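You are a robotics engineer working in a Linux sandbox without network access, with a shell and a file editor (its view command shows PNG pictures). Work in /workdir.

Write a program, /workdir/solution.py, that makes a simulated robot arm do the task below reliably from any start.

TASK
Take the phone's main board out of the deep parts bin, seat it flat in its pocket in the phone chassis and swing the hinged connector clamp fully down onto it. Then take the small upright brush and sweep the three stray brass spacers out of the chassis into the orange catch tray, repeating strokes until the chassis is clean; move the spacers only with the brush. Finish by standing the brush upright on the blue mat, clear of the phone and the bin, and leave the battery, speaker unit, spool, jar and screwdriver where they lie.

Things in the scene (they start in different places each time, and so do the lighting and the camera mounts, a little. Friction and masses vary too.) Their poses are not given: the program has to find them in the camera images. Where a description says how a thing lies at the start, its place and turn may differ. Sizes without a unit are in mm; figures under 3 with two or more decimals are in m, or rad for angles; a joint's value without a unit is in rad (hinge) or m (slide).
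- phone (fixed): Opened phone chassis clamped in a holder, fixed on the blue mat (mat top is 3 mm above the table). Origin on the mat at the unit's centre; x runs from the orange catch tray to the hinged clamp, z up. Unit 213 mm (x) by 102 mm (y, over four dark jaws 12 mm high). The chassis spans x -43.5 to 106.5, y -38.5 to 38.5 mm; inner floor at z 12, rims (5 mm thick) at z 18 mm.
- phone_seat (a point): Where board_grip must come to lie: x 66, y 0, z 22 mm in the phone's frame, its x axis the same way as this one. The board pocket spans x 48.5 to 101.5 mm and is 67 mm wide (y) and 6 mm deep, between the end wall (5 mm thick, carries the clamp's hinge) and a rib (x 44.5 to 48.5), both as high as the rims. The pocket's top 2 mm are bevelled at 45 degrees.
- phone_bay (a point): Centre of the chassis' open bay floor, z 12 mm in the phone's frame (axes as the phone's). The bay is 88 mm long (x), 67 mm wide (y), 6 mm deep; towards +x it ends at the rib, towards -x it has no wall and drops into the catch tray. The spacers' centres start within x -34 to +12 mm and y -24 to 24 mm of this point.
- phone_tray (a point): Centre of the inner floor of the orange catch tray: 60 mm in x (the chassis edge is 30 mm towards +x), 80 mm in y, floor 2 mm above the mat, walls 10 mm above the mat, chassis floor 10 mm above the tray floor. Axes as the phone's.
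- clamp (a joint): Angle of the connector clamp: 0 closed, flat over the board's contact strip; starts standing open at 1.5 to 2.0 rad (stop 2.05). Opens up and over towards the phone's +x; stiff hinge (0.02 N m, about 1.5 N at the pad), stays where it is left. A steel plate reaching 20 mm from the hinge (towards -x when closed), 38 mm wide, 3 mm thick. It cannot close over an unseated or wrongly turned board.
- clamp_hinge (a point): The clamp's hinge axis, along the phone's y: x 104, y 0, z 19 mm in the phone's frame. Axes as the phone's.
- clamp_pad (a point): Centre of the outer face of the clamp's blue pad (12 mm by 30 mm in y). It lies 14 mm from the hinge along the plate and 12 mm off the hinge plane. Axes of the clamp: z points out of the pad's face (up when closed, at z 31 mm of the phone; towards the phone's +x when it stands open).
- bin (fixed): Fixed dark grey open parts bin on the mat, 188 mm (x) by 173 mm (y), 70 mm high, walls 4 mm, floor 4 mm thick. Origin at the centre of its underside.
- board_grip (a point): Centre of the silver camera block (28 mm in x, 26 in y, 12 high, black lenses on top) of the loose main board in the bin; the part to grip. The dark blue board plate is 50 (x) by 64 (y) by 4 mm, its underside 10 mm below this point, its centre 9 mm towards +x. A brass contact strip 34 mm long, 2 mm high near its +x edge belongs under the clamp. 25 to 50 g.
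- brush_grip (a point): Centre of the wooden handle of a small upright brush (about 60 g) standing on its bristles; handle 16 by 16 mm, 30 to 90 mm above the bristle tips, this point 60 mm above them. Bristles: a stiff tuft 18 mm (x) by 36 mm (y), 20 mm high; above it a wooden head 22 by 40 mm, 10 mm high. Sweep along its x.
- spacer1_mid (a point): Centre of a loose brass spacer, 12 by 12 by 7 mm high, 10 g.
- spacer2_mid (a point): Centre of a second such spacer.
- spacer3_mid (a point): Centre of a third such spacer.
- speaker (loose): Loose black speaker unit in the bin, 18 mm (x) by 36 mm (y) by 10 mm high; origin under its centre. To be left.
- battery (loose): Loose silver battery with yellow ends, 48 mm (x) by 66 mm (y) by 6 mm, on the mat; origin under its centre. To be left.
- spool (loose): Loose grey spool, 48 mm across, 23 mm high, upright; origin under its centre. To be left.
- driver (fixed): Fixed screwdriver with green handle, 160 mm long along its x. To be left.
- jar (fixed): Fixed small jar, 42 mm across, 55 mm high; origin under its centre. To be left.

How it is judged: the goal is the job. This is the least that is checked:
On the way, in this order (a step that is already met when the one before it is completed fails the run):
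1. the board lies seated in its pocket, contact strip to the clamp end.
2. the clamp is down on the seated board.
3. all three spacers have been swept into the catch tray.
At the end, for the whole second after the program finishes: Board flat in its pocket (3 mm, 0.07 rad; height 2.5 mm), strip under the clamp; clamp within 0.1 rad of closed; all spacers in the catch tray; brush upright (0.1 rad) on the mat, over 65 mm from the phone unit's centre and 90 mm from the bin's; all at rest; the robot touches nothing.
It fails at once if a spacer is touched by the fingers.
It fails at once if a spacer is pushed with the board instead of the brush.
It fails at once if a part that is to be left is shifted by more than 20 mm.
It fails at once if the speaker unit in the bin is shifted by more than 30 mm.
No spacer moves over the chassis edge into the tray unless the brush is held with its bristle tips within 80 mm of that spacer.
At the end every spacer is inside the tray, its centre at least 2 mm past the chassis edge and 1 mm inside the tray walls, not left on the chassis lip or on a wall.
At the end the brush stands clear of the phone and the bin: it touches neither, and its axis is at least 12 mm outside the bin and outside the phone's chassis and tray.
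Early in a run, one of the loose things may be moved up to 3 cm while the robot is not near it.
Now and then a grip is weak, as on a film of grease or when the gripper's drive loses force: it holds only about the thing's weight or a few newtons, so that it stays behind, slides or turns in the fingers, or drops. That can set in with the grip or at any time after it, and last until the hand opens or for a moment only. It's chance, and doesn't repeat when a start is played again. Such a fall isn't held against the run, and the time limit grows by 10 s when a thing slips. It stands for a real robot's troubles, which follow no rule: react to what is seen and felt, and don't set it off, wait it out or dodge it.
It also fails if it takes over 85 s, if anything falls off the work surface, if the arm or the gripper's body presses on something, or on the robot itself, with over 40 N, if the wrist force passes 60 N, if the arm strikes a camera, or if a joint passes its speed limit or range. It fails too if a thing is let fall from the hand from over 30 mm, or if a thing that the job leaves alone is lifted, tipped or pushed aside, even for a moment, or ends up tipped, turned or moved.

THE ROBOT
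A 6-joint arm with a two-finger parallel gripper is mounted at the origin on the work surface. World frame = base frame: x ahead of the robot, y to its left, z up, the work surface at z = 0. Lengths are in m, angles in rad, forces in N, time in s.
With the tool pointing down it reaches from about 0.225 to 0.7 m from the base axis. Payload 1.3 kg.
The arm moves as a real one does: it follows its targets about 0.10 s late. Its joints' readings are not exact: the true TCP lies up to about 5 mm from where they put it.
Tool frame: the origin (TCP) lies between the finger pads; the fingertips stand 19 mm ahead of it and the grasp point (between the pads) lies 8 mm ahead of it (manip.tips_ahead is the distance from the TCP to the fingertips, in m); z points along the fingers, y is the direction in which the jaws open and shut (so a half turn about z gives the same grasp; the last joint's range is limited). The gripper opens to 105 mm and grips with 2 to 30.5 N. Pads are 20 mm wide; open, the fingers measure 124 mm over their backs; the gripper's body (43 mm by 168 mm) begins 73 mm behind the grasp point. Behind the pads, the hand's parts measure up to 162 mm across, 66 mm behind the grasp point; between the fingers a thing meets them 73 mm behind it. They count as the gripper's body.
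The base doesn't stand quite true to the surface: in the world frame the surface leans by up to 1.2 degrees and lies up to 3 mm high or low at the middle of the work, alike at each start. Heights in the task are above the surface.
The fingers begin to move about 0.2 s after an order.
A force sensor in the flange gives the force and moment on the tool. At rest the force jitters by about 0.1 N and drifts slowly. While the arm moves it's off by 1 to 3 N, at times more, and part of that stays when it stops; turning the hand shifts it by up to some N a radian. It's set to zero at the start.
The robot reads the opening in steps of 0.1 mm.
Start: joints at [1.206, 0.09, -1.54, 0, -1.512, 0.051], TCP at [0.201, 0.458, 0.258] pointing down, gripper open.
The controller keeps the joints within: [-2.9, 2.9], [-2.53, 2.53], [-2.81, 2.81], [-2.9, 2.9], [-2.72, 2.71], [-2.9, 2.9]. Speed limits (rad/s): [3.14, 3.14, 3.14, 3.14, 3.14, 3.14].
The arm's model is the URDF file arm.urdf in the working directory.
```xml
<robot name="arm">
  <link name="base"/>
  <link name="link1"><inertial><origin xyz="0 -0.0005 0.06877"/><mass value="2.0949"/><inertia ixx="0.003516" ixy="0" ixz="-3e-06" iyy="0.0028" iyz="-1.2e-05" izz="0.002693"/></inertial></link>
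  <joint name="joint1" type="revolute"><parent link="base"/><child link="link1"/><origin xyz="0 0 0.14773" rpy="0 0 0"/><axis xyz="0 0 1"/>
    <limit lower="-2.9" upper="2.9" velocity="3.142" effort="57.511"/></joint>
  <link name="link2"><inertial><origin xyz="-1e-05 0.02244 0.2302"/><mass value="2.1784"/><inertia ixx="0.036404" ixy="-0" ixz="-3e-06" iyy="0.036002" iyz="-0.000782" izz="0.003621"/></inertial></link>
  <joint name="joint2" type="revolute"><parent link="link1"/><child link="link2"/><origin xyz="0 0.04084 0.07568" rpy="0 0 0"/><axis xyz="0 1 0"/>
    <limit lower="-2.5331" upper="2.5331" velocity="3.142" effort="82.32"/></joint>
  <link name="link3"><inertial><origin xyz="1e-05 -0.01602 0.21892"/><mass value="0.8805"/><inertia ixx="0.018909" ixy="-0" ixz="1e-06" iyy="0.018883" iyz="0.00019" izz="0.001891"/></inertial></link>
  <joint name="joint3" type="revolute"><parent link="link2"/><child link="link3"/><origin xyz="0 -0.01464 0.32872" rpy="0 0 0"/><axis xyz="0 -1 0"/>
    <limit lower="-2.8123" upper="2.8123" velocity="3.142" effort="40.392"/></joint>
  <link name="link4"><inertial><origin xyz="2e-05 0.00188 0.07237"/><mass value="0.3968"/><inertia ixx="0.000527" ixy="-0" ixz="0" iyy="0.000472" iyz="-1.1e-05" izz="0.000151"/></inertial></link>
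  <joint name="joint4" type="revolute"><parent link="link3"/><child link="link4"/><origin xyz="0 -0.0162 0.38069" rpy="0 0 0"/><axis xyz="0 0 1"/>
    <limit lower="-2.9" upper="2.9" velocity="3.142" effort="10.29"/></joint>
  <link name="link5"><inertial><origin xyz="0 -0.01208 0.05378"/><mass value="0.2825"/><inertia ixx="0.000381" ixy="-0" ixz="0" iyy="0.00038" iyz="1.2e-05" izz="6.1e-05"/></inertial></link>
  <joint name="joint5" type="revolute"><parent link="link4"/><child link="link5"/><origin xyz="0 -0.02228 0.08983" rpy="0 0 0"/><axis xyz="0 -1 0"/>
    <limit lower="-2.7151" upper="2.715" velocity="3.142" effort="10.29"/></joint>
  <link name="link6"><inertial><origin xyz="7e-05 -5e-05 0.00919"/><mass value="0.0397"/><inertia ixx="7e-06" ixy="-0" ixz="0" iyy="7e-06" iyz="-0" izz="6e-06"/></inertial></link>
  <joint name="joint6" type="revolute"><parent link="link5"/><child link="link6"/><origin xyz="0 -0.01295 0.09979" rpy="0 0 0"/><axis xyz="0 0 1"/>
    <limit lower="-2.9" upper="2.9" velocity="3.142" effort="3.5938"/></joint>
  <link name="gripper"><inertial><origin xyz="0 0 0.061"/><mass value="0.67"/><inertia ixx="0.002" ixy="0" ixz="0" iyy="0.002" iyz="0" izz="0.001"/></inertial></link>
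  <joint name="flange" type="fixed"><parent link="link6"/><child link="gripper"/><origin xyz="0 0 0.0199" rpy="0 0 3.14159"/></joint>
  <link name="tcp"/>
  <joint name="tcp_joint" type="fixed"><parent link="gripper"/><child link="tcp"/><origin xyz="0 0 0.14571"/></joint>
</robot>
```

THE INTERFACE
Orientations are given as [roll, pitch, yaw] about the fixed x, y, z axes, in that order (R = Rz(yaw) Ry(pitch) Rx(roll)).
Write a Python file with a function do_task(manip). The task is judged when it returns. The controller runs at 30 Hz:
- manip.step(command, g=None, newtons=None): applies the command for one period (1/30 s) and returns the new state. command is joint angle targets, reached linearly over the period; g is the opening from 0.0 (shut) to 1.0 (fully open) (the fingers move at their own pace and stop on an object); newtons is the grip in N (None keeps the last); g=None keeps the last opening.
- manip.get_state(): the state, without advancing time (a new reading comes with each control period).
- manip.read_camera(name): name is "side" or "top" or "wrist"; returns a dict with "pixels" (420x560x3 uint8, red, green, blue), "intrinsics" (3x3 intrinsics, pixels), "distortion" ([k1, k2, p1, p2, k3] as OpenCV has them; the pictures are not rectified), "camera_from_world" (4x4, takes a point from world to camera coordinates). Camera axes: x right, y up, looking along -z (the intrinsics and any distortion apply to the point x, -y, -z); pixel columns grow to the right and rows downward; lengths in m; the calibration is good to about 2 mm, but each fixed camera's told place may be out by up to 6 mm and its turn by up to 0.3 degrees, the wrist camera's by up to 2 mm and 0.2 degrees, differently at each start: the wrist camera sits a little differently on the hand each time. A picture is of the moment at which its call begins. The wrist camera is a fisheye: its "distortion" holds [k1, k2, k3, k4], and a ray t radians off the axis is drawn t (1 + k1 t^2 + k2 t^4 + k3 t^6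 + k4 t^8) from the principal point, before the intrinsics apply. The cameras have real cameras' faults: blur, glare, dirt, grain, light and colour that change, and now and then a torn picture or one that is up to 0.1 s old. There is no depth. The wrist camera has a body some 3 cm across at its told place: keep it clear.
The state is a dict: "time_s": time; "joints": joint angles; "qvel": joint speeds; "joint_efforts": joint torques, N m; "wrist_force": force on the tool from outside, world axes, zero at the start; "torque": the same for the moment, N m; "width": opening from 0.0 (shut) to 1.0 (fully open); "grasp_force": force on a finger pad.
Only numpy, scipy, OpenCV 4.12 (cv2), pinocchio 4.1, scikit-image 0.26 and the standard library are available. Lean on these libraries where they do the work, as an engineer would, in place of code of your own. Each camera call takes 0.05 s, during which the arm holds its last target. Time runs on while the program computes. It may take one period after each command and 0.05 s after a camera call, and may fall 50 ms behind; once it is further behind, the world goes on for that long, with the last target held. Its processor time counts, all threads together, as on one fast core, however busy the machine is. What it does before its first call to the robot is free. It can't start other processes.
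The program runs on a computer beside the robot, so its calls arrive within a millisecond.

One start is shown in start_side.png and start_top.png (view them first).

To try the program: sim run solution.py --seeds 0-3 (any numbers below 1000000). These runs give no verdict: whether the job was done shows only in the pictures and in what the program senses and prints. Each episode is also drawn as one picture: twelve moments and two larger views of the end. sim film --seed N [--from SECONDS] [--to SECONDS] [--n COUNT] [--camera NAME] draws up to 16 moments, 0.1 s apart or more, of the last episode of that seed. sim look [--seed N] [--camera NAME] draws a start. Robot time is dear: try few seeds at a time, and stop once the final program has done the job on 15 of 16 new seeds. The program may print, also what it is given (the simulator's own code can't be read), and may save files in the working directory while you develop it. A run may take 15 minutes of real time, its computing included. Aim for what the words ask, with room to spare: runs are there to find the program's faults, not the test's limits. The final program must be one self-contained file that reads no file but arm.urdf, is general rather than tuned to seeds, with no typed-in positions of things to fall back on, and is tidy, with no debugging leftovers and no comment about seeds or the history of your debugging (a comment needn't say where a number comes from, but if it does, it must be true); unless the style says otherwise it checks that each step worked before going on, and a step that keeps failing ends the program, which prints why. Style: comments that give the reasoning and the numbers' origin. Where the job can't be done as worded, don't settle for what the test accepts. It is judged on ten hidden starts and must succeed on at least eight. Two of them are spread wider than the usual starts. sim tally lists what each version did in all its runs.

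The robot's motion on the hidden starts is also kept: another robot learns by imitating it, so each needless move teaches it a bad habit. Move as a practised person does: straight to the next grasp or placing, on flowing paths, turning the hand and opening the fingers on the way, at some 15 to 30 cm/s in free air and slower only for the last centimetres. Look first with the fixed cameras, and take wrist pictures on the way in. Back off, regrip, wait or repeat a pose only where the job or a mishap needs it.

```bash
cd /workdir; ls -la; sim --help; nproc; cat arm.urdf | head -5
```

View /workdir/start_side.png

View /workdir/start_top.png

```text
total 552
drwxr-xr-x  3 agent agent   4096 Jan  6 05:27 .
drwxr-xr-x 23 root  root    4096 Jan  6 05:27 ..
-rw-r--r--  1 agent agent   3019 Jan  1  1970 arm.urdf
drwxr-xr-x  2 agent agent   4096 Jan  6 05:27 pics
-rw-r--r--  1 agent agent 281715 Jan  1  1970 start_side.png
-rw-r--r--  1 agent agent 263245 Jan  1  1970 start_top.png
usage: sim [-h] {run,look,film,tally} ...

positional arguments:
  {run,look,film,tally}

options:
  -h, --help            show this help message and exit
4
<robot name="arm">
  <link name="base"/>
  <link name="link1"><inertial><origin xyz="0 -0.0005 0.06877"/><mass value="2.0949"/><inertia ixx="0.003516" ixy="0" ixz="-3e-06" iyy="0.0028" iyz="-1.2e-05" izz="0.002693"/></inertial></link>
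  <joint name="joint1" type="revolute"><parent link="base"/><child link="link1"/><origin xyz="0 0 0.14773" rpy="0 0 0"/><axis xyz="0 0 1"/>
    <limit lower="-2.9" upper="2.9" velocity="3.142" effort="57.511"/></joint>
```

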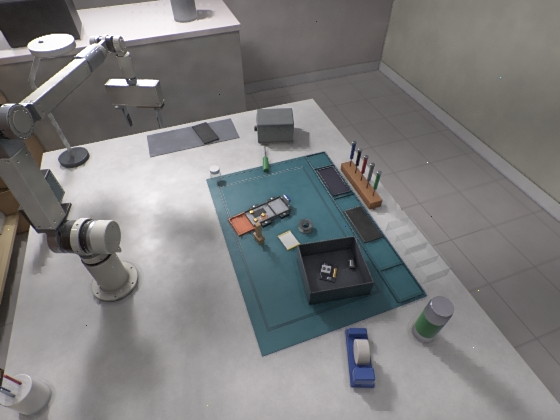

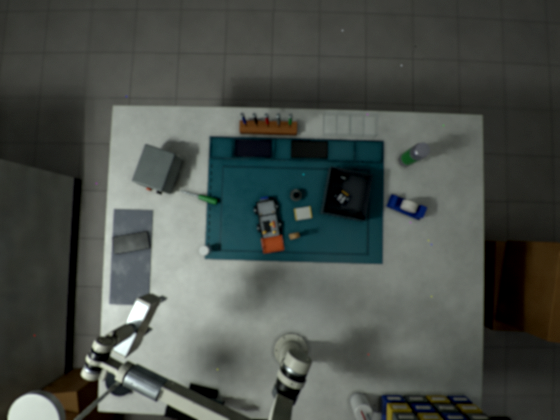

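```bash
cd /workdir; ls pics; for c in run look film tally; do sim $c --help; done; python3 -c "import sys;print(sys.version)"; python3 -c "import matplotlib" ; sim look --seed 1 --camera wrist
```

```text
usage: sim run [-h] [--seeds SEEDS] [--film] program

positional arguments:
  program

options:
  -h, --help     show this help message and exit
  --seeds SEEDS
  --film
usage: sim look [-h] [--seed SEED] [--camera CAMERA]

options:
  -h, --help       show this help message and exit
  --seed SEED
  --camera CAMERA
usage: sim film [-h] [--seed SEED] [--from START] [--to STOP] [--n N]
                [--camera CAMERA]

options:
  -h, --help       show this help message and exit
  --seed SEED
  --from START
  --to STOP
  --n N
  --camera CAMERA
usage: sim tally [-h] [program]

positional arguments:
  program

options:
  -h, --help  show this help message and exit
3.13.15 (main, Aug  5 2026, 12:25:43) [GCC 15.3.0]
picture: /workdir/pics/look_1.png
Traceback (most recent call last):
  File "<string>", line 1, in <module>
    import matplotlib
ModuleNotFoundError: No module named 'matplotlib'
```

View /workdir/pics/look_1.png

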